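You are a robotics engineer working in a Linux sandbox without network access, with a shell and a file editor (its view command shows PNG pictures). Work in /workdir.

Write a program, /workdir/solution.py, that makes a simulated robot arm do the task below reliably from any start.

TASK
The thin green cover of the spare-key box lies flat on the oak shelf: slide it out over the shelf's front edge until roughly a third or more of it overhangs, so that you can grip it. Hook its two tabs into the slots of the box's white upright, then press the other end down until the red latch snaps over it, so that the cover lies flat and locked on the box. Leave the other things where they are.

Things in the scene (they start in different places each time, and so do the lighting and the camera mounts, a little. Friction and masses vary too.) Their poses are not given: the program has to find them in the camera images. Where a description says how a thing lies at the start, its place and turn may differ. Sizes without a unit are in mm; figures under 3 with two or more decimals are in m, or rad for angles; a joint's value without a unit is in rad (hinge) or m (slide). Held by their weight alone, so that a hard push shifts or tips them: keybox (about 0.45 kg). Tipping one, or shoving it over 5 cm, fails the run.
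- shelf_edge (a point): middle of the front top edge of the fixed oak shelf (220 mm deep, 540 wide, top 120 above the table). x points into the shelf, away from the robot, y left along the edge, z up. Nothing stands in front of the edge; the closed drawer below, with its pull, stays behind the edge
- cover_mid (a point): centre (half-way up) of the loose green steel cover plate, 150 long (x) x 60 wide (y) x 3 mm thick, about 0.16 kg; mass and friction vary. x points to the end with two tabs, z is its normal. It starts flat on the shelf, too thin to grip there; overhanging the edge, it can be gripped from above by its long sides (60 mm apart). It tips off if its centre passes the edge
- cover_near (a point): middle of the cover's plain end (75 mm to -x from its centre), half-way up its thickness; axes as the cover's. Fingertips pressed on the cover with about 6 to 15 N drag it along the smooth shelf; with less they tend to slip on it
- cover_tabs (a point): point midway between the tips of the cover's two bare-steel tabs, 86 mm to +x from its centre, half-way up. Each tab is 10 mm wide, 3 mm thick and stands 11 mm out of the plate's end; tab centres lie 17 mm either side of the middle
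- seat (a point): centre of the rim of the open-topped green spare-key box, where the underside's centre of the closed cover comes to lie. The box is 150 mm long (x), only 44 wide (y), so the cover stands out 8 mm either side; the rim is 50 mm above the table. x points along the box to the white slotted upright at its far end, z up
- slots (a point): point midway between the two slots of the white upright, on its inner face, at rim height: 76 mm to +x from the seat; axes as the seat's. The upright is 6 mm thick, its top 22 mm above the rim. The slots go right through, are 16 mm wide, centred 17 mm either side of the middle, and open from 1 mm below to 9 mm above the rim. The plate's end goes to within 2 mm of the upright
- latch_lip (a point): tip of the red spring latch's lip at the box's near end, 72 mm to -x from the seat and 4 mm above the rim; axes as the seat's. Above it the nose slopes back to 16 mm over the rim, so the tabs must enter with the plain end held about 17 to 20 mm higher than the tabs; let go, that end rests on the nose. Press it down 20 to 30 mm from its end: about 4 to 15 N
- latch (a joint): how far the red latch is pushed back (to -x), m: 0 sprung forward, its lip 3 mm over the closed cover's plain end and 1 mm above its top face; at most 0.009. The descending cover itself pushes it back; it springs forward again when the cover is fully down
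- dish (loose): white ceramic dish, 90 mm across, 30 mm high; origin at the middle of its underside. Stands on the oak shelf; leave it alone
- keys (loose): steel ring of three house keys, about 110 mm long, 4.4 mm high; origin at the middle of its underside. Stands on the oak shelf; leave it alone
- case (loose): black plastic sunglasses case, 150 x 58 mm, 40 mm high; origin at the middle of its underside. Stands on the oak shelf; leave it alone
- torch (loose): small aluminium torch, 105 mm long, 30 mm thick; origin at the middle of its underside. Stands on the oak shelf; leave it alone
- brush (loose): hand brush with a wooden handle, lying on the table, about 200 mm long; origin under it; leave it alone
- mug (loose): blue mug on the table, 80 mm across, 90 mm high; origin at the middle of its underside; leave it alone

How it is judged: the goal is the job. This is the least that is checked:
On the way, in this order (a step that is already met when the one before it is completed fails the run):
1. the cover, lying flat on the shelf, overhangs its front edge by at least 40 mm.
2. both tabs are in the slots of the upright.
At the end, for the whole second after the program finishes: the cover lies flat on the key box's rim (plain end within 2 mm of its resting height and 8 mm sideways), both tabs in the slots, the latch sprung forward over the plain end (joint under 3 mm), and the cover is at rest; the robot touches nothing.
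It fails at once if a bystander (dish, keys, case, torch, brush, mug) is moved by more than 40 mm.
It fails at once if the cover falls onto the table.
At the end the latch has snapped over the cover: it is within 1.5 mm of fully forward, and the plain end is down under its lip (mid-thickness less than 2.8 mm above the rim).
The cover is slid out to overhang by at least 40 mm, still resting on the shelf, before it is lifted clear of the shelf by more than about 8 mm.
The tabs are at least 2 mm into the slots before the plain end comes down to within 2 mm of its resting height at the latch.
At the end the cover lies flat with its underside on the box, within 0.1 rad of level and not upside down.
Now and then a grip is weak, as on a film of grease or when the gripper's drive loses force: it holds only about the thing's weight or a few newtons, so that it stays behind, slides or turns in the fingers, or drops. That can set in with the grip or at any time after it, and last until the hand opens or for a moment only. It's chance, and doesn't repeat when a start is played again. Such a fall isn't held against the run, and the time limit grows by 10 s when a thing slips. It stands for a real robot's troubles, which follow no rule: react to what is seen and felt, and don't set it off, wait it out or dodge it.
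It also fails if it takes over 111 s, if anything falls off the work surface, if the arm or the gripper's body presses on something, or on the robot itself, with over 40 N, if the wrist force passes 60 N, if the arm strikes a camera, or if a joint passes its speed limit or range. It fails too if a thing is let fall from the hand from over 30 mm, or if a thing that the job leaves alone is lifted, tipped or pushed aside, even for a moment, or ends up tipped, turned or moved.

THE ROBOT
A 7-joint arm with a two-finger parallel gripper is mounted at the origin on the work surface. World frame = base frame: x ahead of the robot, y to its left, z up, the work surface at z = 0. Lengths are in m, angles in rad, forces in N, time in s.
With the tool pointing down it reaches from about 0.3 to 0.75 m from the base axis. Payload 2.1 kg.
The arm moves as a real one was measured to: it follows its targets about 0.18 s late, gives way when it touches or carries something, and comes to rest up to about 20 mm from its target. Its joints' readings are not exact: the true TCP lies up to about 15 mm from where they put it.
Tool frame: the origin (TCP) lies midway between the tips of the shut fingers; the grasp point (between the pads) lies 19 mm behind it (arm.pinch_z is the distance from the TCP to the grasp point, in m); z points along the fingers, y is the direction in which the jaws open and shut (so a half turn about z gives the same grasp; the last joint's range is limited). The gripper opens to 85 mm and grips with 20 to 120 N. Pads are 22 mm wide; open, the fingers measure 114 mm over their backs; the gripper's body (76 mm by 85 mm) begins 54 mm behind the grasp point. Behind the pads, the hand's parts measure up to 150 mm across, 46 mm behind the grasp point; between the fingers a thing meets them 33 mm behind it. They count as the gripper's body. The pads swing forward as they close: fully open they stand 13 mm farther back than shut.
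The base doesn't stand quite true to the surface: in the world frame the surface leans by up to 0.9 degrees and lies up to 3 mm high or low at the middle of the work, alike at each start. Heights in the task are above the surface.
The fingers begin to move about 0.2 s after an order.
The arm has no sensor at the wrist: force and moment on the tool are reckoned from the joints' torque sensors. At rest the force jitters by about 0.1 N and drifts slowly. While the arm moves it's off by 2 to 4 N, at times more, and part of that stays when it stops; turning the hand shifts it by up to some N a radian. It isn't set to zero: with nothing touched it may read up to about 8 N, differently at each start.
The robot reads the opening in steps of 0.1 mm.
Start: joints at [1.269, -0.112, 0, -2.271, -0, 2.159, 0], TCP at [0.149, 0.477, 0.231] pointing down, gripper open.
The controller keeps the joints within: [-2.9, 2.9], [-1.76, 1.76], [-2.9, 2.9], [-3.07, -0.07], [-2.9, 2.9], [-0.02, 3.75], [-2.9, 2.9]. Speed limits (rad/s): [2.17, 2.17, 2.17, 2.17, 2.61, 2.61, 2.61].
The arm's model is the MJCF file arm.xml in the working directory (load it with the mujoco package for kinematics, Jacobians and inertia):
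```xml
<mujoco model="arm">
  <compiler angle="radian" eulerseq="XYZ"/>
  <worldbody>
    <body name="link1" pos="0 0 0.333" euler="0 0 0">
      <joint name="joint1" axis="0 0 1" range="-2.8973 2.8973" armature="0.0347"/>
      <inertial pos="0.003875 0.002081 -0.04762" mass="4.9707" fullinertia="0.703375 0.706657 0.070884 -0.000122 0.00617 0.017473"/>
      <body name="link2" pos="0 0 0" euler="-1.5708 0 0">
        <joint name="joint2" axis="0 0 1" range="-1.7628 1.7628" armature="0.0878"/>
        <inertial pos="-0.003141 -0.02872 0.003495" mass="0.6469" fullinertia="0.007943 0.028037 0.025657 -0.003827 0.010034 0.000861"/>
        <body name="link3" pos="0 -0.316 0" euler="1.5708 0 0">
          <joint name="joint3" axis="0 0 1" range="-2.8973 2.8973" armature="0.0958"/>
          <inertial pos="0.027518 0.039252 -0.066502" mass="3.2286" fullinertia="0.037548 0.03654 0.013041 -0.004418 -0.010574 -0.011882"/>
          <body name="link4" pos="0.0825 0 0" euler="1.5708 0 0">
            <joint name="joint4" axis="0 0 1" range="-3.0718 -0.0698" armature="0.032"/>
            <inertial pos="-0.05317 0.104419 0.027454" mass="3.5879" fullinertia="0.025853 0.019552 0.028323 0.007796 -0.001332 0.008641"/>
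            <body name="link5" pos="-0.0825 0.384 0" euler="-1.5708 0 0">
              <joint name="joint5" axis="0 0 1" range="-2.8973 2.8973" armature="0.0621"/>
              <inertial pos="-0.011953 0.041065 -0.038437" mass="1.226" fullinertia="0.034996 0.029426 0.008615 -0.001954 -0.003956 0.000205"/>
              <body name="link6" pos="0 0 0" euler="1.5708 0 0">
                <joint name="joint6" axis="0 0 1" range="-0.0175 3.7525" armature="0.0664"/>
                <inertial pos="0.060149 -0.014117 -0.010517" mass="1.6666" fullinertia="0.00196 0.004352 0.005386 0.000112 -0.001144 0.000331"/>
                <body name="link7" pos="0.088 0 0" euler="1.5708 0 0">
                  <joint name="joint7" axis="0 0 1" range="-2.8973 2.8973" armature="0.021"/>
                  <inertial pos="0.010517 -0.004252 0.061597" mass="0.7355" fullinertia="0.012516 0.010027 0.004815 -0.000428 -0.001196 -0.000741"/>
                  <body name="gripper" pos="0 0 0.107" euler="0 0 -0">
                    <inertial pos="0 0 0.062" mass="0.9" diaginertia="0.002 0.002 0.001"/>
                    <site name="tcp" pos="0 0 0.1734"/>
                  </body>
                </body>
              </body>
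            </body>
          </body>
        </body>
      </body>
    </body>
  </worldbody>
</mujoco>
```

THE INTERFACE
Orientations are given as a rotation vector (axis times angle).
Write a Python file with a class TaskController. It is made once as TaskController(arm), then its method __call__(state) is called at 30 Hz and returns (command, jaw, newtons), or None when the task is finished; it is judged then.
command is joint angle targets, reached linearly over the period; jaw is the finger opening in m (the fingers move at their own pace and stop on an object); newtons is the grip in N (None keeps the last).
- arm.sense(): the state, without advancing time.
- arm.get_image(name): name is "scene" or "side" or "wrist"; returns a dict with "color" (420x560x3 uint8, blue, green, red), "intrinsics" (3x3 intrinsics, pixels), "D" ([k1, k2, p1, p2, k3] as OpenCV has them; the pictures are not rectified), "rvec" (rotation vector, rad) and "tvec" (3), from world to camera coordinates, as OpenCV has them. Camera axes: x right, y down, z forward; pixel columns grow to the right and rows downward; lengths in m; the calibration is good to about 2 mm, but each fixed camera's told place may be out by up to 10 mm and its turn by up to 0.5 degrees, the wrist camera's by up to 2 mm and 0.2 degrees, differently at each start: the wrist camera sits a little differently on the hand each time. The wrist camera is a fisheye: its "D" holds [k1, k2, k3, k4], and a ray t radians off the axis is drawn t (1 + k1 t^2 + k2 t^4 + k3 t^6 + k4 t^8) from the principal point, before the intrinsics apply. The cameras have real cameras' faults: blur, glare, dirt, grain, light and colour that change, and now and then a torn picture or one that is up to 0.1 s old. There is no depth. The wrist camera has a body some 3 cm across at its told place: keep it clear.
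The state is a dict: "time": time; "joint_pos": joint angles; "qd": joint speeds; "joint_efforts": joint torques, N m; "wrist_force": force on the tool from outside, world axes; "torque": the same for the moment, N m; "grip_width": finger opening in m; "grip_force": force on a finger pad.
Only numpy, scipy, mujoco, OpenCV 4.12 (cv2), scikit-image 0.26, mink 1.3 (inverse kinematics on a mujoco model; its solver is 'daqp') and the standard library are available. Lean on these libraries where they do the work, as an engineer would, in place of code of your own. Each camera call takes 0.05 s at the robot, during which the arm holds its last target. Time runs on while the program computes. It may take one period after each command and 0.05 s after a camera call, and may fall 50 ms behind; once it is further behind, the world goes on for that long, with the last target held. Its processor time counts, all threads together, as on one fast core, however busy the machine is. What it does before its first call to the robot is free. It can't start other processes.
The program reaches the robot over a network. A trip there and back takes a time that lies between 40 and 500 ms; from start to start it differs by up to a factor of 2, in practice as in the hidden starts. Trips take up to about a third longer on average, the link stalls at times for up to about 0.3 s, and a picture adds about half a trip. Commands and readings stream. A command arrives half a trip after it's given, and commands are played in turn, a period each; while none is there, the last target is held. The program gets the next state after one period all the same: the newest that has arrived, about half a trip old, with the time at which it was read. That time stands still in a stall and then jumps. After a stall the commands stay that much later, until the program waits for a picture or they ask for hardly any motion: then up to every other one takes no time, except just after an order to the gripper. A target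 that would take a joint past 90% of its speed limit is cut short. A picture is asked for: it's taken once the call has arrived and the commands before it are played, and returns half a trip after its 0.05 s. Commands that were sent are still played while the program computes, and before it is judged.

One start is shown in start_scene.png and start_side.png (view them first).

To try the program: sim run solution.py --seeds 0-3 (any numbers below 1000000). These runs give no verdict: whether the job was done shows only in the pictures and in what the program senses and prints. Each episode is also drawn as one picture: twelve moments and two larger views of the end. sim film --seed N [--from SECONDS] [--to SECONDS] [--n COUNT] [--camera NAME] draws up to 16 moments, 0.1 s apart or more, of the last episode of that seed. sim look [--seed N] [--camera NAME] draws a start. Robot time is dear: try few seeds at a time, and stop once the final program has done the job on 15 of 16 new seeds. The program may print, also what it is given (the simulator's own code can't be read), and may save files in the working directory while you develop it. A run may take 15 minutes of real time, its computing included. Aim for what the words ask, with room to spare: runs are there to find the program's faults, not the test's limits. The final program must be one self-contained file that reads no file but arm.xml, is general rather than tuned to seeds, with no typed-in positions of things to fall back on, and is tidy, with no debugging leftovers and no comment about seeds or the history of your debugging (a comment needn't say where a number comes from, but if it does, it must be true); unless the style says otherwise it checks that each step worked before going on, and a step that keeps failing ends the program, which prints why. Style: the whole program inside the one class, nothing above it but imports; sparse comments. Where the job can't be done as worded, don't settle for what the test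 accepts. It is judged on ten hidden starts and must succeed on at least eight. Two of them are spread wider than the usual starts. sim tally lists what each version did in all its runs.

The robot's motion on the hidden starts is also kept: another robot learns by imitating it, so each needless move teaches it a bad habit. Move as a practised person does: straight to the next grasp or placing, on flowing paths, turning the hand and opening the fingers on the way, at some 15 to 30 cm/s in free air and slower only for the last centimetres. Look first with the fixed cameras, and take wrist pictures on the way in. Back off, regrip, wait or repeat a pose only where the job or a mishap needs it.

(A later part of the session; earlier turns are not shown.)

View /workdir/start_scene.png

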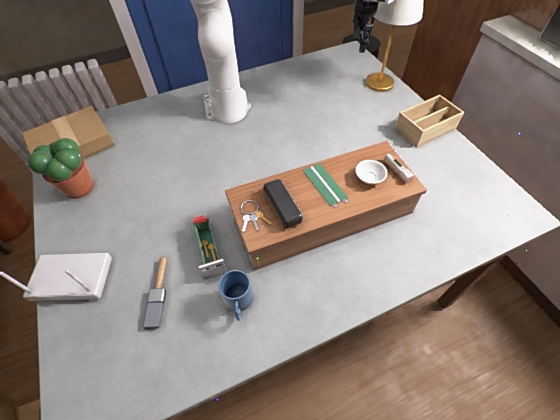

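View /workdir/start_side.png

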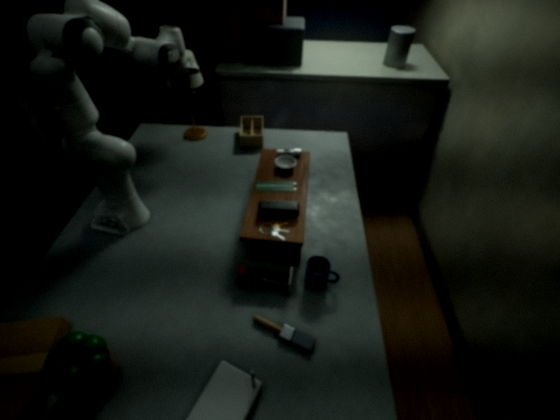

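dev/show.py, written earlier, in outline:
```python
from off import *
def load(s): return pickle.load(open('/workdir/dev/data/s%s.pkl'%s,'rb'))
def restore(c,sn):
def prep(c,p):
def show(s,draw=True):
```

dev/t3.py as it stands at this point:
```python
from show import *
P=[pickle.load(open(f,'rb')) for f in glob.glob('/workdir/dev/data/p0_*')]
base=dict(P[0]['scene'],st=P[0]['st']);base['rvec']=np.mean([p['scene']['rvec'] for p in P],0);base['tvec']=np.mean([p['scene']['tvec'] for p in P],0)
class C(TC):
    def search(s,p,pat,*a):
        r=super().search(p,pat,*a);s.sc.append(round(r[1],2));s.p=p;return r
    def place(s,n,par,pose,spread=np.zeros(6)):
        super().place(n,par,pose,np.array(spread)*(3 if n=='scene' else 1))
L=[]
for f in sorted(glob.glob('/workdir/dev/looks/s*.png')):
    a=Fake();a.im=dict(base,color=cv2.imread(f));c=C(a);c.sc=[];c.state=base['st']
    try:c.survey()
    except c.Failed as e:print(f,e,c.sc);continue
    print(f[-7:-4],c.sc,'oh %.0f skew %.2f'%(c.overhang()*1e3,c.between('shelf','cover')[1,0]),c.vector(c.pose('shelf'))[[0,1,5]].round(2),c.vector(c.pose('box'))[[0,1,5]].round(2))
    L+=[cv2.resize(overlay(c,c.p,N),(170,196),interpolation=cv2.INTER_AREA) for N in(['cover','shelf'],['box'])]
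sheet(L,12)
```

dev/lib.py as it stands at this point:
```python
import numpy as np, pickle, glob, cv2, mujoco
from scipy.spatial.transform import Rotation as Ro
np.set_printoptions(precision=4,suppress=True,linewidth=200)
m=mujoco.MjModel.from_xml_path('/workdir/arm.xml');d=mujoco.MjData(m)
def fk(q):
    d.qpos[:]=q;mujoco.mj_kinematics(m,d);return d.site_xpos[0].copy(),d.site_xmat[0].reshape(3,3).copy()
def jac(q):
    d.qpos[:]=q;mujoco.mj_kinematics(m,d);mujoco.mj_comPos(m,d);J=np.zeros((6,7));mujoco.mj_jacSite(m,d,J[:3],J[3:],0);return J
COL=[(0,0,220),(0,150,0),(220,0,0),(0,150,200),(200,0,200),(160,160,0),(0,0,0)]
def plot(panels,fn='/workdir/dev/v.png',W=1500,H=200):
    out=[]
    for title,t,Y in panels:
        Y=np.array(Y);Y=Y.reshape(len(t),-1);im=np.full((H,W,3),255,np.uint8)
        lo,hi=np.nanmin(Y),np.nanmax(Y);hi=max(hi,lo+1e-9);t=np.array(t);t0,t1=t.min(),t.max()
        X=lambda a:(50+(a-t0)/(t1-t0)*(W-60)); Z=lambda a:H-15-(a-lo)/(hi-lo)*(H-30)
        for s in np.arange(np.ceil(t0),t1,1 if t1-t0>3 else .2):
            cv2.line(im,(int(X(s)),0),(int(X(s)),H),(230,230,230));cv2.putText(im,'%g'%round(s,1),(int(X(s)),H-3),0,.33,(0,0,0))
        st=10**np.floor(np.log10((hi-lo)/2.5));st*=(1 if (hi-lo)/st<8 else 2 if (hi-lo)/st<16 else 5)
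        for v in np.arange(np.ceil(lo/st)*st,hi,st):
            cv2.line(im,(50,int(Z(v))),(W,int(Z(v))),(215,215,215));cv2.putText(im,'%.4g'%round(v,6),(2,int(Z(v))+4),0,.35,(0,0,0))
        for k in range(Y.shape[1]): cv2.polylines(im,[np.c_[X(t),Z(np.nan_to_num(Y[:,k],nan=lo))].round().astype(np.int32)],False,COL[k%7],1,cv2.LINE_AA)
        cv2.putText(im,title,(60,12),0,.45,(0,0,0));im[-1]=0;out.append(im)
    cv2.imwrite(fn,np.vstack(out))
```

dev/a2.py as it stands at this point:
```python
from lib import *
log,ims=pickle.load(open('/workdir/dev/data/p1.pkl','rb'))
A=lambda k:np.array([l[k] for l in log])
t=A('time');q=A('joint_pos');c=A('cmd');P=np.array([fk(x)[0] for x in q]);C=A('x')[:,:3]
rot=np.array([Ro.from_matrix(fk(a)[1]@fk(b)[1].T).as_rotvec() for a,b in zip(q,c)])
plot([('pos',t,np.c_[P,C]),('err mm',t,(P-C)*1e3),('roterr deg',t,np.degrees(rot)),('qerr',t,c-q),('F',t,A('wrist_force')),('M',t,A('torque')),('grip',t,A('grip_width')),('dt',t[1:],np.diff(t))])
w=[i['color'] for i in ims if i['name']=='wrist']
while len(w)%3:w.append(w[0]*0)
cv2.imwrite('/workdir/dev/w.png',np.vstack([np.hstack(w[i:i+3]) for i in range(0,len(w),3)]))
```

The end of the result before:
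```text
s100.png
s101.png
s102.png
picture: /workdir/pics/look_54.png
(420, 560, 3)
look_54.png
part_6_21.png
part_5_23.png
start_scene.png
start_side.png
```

```bash
cd /workdir && for s in $(seq 148 199) $(seq 500 547); do f=$(sim look --seed $s --camera scene | sed 's/picture: //'); mv $f dev/looks/s$s.png; done; cd dev; export OMP_NUM_THREADS=1; cat > t5.py <<'E'
from show import *
P=[pickle.load(open(f,'rb')) for f in glob.glob('/workdir/dev/data/p0_*')]
base=dict(P[0]['scene'],st=P[0]['st']);base['rvec']=np.mean([p['scene']['rvec'] for p in P],0);base['tvec']=np.mean([p['scene']['tvec'] for p in P],0)
class C(TC):
    def search(s,p,pat,*a):
        r=super().search(p,pat,*a);s.sc.append(round(r[1],2));s.p=p
        if pat=='box':s.b0=np.linalg.inv(s.pose('scene'))@r[0]
        return r
    def place(s,n,par,pose,spread=np.zeros(6)):
        super().place(n,par,pose,np.array(spread)*(2 if n=='scene' else 1))
        if n=='box':s.b=s.between('scene','box')
I=[(f[-7:-4],dict(base,color=cv2.imread(f))) for f in sorted(glob.glob('/workdir/dev/looks/s*.png'))]
for s in list(range(1,8))+[10,11,12,13,20,21,22,24]:
    e=[e for e in load(s)[1] if e['kind']=='picture'][0];I.append(('r%d'%s,dict(e['pic'],st=base['st'])))
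L=[];L2=[];E=[]
for n,im in I:
    a=Fake();a.im=im;c=C(a);c.sc=[];c.state=base['st']
    try:c.survey()
    except c.Failed as e:print(n,e,c.sc);continue
    e0,e1=(c.vector(c.between('box','scene')@b)[[0,1,5]]*1e3 for b in(c.b0,c.b));E.append(np.r_[e0,e1,c.sc])
    if abs(e0[2])>100 or abs(e1[2])>40 or min(c.sc)<.6:print(n,e0.round(),e1.round(),c.sc)
    for l,N in((L,['box']),(L2,['cover','shelf'])):
        o=cv2.resize(overlay(c,c.p,N),(156,180),interpolation=cv2.INTER_AREA);cv2.putText(o,n,(2,14),0,.45,(0,255,255));l.append(o)
E=np.array(E);np.set_printoptions(precision=2);print(len(E),E.mean(0),E.std(0),E.min(0),E.max(0),sep='\n')
sheet(L[:84],12,'/workdir/dev/v.png');sheet(L[84:],12,'/workdir/dev/v2.png');sheet(L2[48:132],12,'/workdir/dev/w.png');sheet(L2[132:],12,'/workdir/dev/w2.png')
E
python t5.py
```

```text
118 [ -3.  -3. -29.] [-3.  2. 20.] [0.89, 0.88, 0.8, 0.55]
122 [ -2.   9. 113.] [-1.  1. 26.] [0.94, 0.94, 0.8, 0.65]
128 [ -2.  -4. -49.] [-2. -0.  0.] [0.91, 0.89, 0.78, 0.55]
133 [-1.  2. 59.] [-1.  1. 47.] [0.94, 0.91, 0.8, 0.7]
143 [ -6.  18. 253.] [-4. -0. 28.] [0.85, 0.81, 0.8, 0.61]
146 [  6.  -1. -38.] [  6.   1. -13.] [0.9, 0.63, 0.78, 0.56]
152 [ -4.   9. 139.] [-3.  1. 39.] [0.91, 0.86, 0.8, 0.62]
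160 [  -2.   -8. -108.] [-2.  1.  5.] [0.63, 0.48, 0.77, 0.63]
163 [ -3.  14. 185.] [ -3.  12. 160.] [0.95, 0.85, 0.82, 0.54]
168 the cover, the shelf's edge and the box can't all be seen [0.75, 0.12, 0.75, 0.12, 0.75, 0.12]
175 [ -2.  20. 237.] [-0.  1. 12.] [0.91, 0.88, 0.79, 0.55]
177 [  -2.   -6. -113.] [ -1.  -1. -51.] [0.93, 0.89, 0.81, 0.54]
184 [ -3.  12. 164.] [-2.  2. 39.] [0.91, 0.89, 0.8, 0.62]
185 [  1.   8. 116.] [ 1. -1. 17.] [0.96, 0.93, 0.82, 0.62]
187 [ -1.   6. 104.] [-0. -2. 16.] [0.9, 0.77, 0.83, 0.66]
189 [  2.  10. 108.] [ 2.  9. 95.] [0.91, 0.9, 0.85, 0.59]
190 [  5.  24. 273.] [  8.   0. -14.] [0.92, 0.93, 0.78, 0.59]
197 the cover, the shelf's edge and the box can't all be seen [0.7, 0.31, 0.7, 0.31, 0.7, 0.31]
505 [-2.  4. 61.] [-2.  3. 48.] [0.94, 0.92, 0.84, 0.72]
506 [ -1.   6. 102.] [-1.  4. 78.] [0.94, 0.92, 0.84, 0.67]
511 [ -3.   7. 122.] [-3.  3. 73.] [0.94, 0.96, 0.83, 0.59]
513 [  3.   9. 107.] [4. 1. 7.] [0.9, 0.8, 0.8, 0.63]
521 [ -1.  21. 272.] [ 2.  1. 22.] [0.93, 0.93, 0.8, 0.58]
522 [ -5.   5. 112.] [-5.  2. 74.] [0.9, 0.85, 0.79, 0.62]
539 [-1.  2. 47.] [-1.  0. 22.] [0.88, 0.59, 0.83, 0.75]
542 [  6.  -7. -73.] [  6.  -2. -11.] [0.93, 0.87, 0.81, 0.59]
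544 [ -6.   9. 148.] [-5.  0. 36.] [0.9, 0.95, 0.82, 0.62]
r2 [ -3.  16. 189.] [-2.  4. 39.] [0.93, 0.87, 0.76, 0.53]
r3 [ -3.   6. 130.] [-2.  1. 68.] [0.94, 0.91, 0.82, 0.64]
r21 [ -2.  20. 246.] [ 0.  2. 20.] [0.89, 0.93, 0.79, 0.61]
161
[-0.87  2.14 28.61 -0.68  0.83 12.5   0.92  0.88  0.82  0.69]
[ 3.19  5.1  66.92  3.2   1.64 23.34  0.04  0.08  0.03  0.06]
[ -10.04   -8.31 -113.22  -10.04   -2.83  -51.11    0.63    0.48    0.69    0.53]
[  6.57  23.73 273.04   8.03  11.63 160.05   0.96   0.96   0.87   0.79]
```

```bash
cd /workdir/dev; python - <<'E'
import cv2,numpy as np
L=[cv2.imread('looks/s%d.png'%s) for s in(168,197,160,163,189,539)]
L=[cv2.resize(i[80:340,130:480],None,fx=1.6,fy=1.6,interpolation=cv2.INTER_CUBIC) for i in L]
cv2.imwrite('v3.png',np.vstack([np.hstack(L[:3]),np.hstack(L[3:])]))
E
```

View /workdir/dev/v3.png

View /workdir/dev/v.png

View /workdir/dev/v2.png

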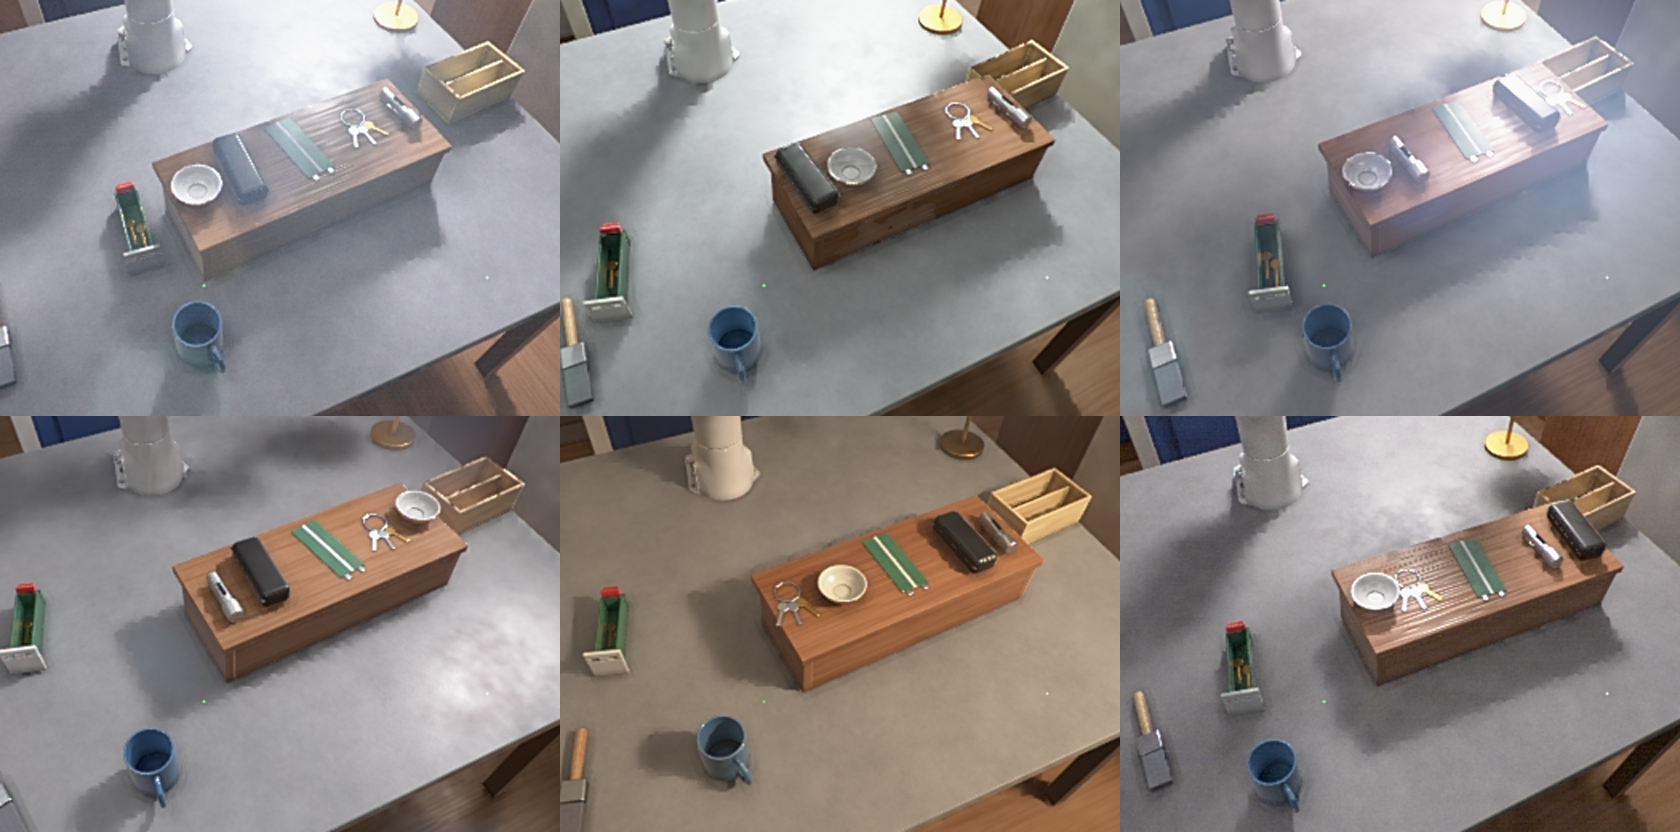

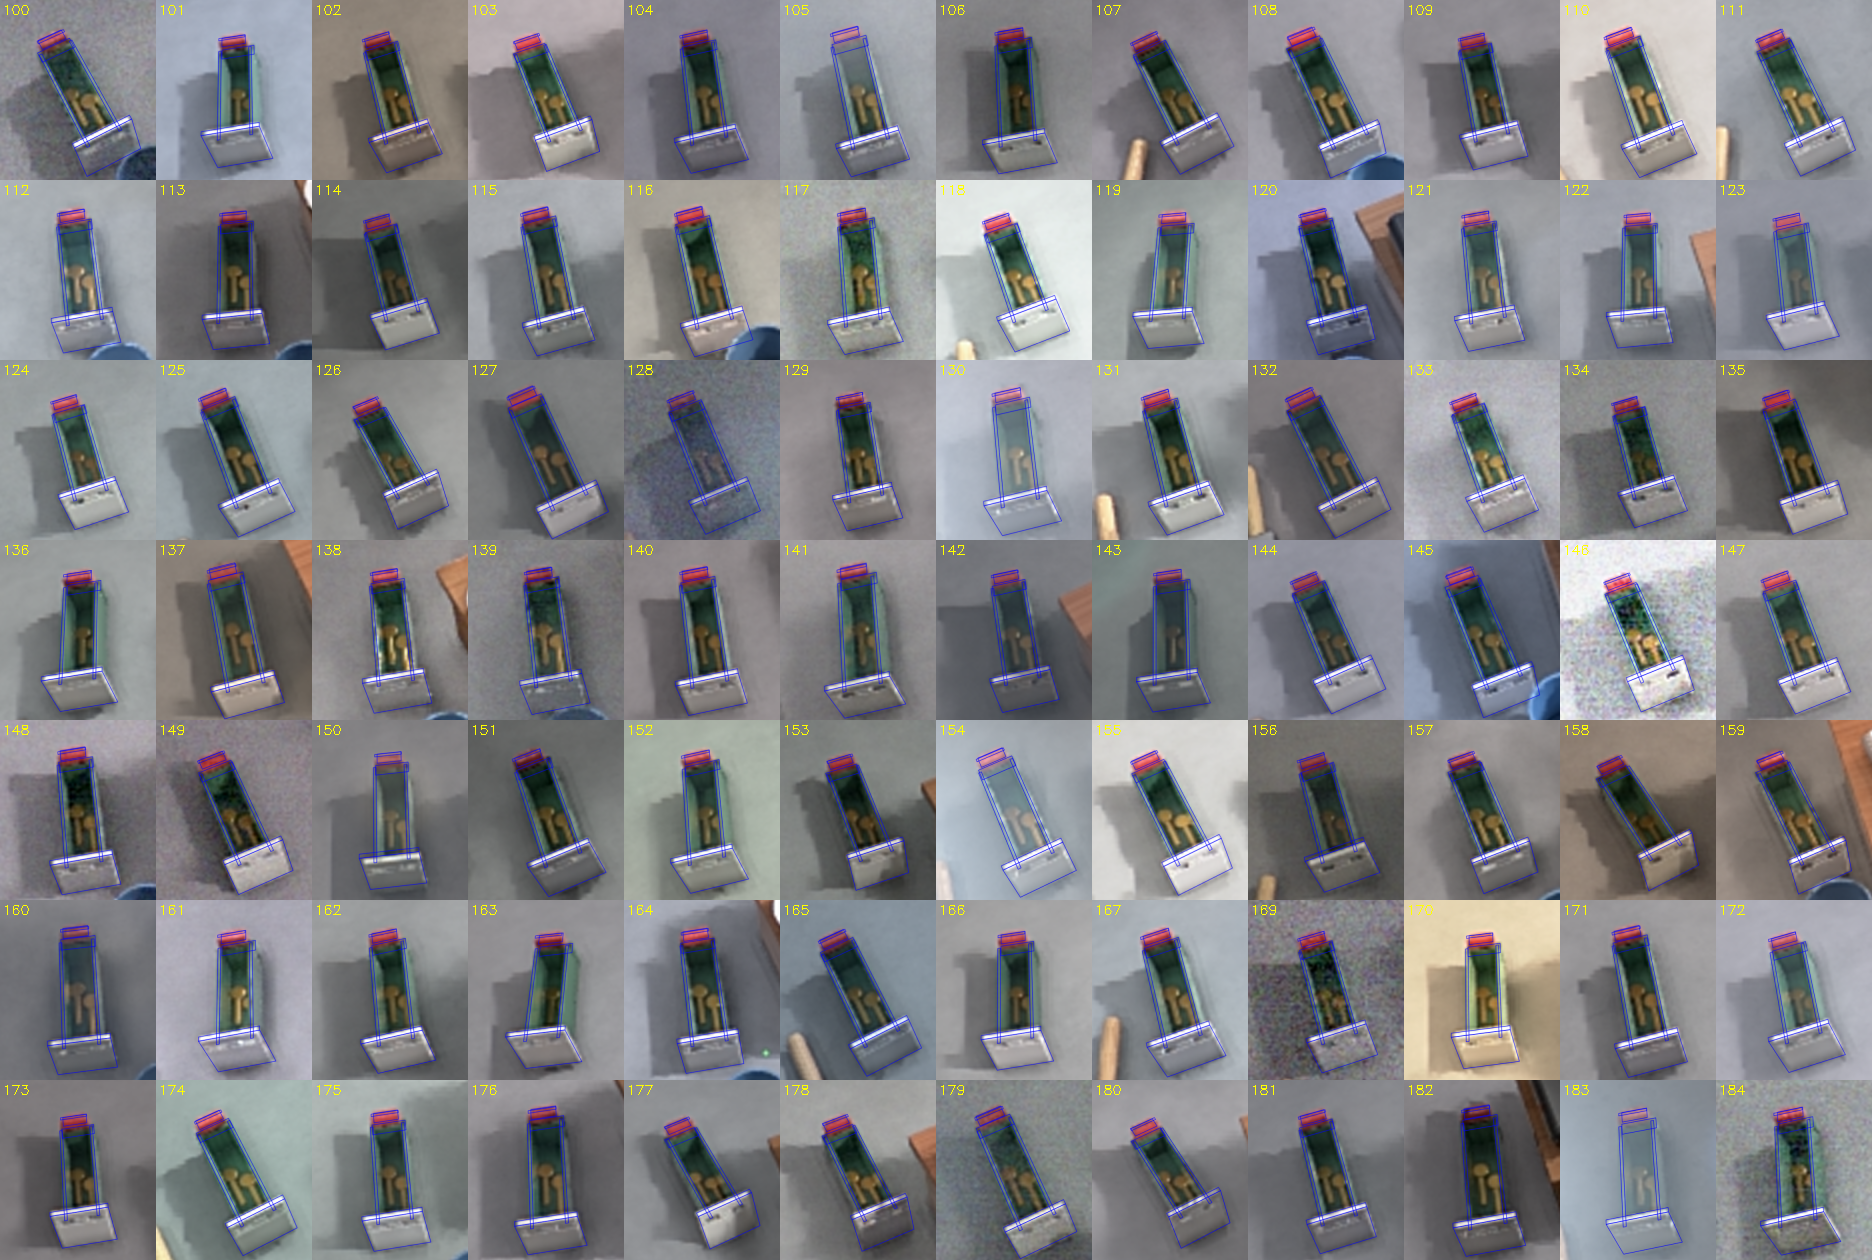

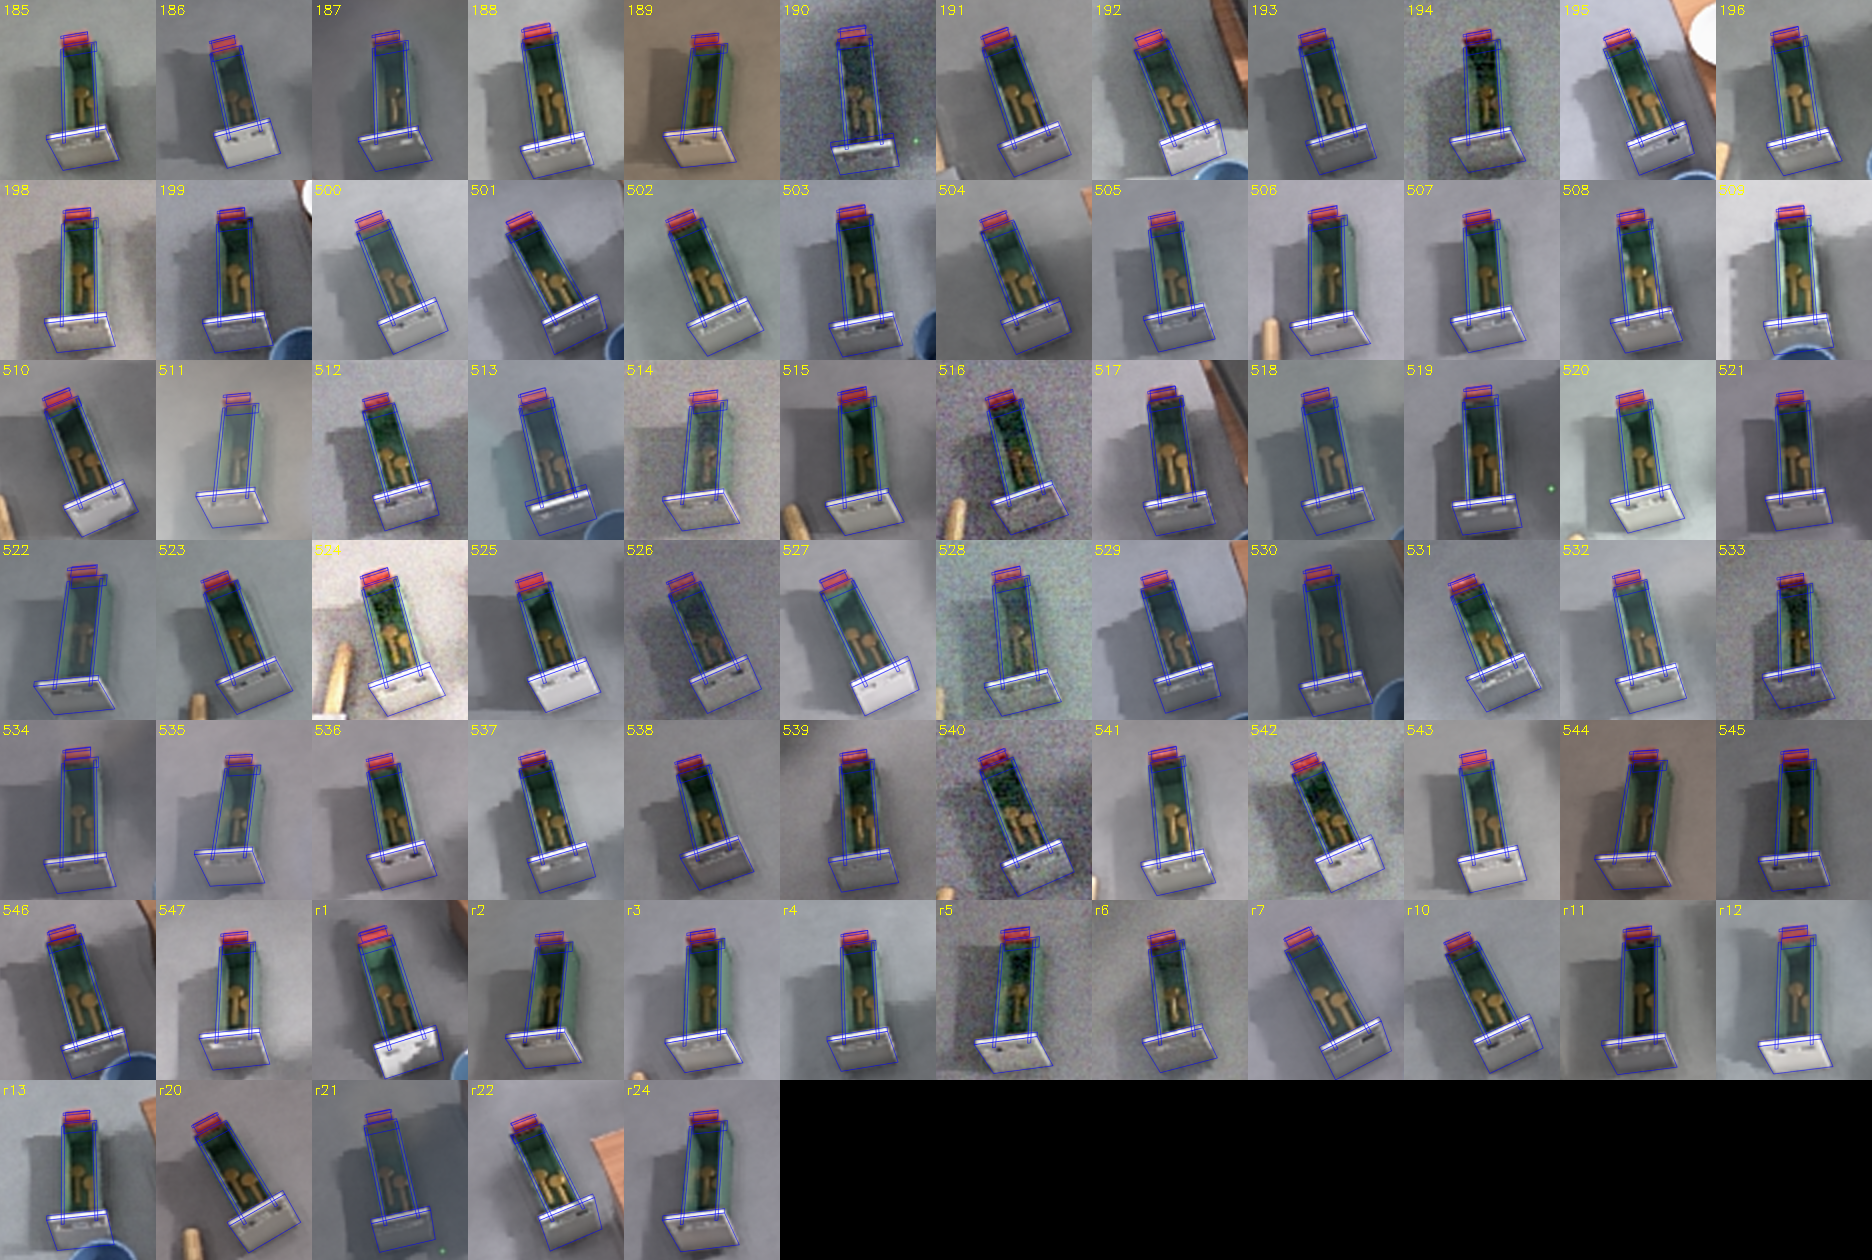

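```bash
cd /workdir/dev; export OMP_NUM_THREADS=1; cat > t6.py <<'E'
from show import *
P=[pickle.load(open(f,'rb')) for f in glob.glob('/workdir/dev/data/p0_*')]
base=dict(P[0]['scene'],st=P[0]['st']);base['rvec']=np.mean([p['scene']['rvec'] for p in P],0);base['tvec']=np.mean([p['scene']['tvec'] for p in P],0)
I=[(f[-7:-4],dict(base,color=cv2.imread(f))) for f in sorted(glob.glob('/workdir/dev/looks/s*.png'))]
R=[]
for n,im in I:
    a=Fake();a.im=im;c=TC(a);c.state=base['st'];p=c.picture('scene');o=[];pos=[]
    for w in(1,.6,.3):
        c.PATTERNS=dict(TC.PATTERNS,cover=(1.5,w,TC.PATTERNS['cover'][2]))
        cv,s=c.search(p,'cover',c.raised(c.pose('table'),.12),(.25,.55),np.arange(-1,1.01,.1),.004);o.append(s);pos.append(c.vector(cv)[[0,1,5]])
    for w in(1,.6,.3):
        c.PATTERNS=dict(TC.PATTERNS,edge=(0,w,TC.PATTERNS['edge'][2]))
        e,s=c.search(p,'edge',cv@c.shift(-.11),(.05,.002),np.arange(-.5,.51,.04),.002);o.append(s);pos.append(c.vector(np.linalg.inv(cv)@e)[[0,1,5]])
    R.append(o);pos=np.array(pos)
    if min(o)<.7 or np.ptp(pos[:3],axis=0)[:2].max()>.01 or np.ptp(pos[3:],axis=0)[0]>.005:print(n,np.round(o,2),pos.round(3).tolist())
print(np.mean(R,0),np.min(R,0))
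E
python t6.py
```

```text
146 [0.9  0.91 0.91 0.63 0.65 0.65] [[0.468, 0.164, -0.1], [0.468, 0.164, -0.1], [0.468, 0.164, -0.1], [-0.094, 0.002, 0.02], [-0.094, 0.002, 0.02], [-0.094, 0.002, 0.02]]
160 [0.63 0.74 0.82 0.48 0.64 0.79] [[0.512, 0.232, -0.1], [0.512, 0.232, -0.1], [0.512, 0.232, -0.1], [-0.104, -0.002, 0.14], [-0.104, 0.002, 0.14], [-0.104, 0.002, 0.14]]
164 [0.91 0.92 0.92 0.69 0.74 0.77] [[0.564, 0.172, 0.1], [0.564, 0.172, 0.1], [0.564, 0.172, 0.1], [-0.098, 0.002, -0.06], [-0.098, 0.002, -0.06], [-0.098, 0.002, -0.06]]
168 [0.75 0.84 0.9  0.11 0.16 0.23] [[0.52, 0.132, 0.1], [0.516, 0.128, 0.1], [0.516, 0.128, 0.1], [-0.094, 0.002, 0.02], [-0.094, 0.002, 0.02], [-0.096, 0.002, 0.02]]
197 [0.7  0.78 0.83 0.31 0.42 0.55] [[0.548, 0.208, -0.1], [0.544, 0.208, -0.1], [0.54, 0.208, -0.1], [-0.094, 0.002, 0.1], [-0.094, 0.002, 0.1], [-0.096, 0.002, 0.06]]
539 [0.88 0.9  0.91 0.59 0.75 0.87] [[0.572, 0.224, -0.1], [0.572, 0.224, -0.1], [0.572, 0.224, -0.1], [-0.1, 0.002, 0.06], [-0.1, 0.002, 0.06], [-0.1, -0.002, 0.06]]
[0.9137 0.9234 0.9285 0.8657 0.8835 0.8935] [0.6306 0.7439 0.8153 0.113  0.1566 0.2303]
```

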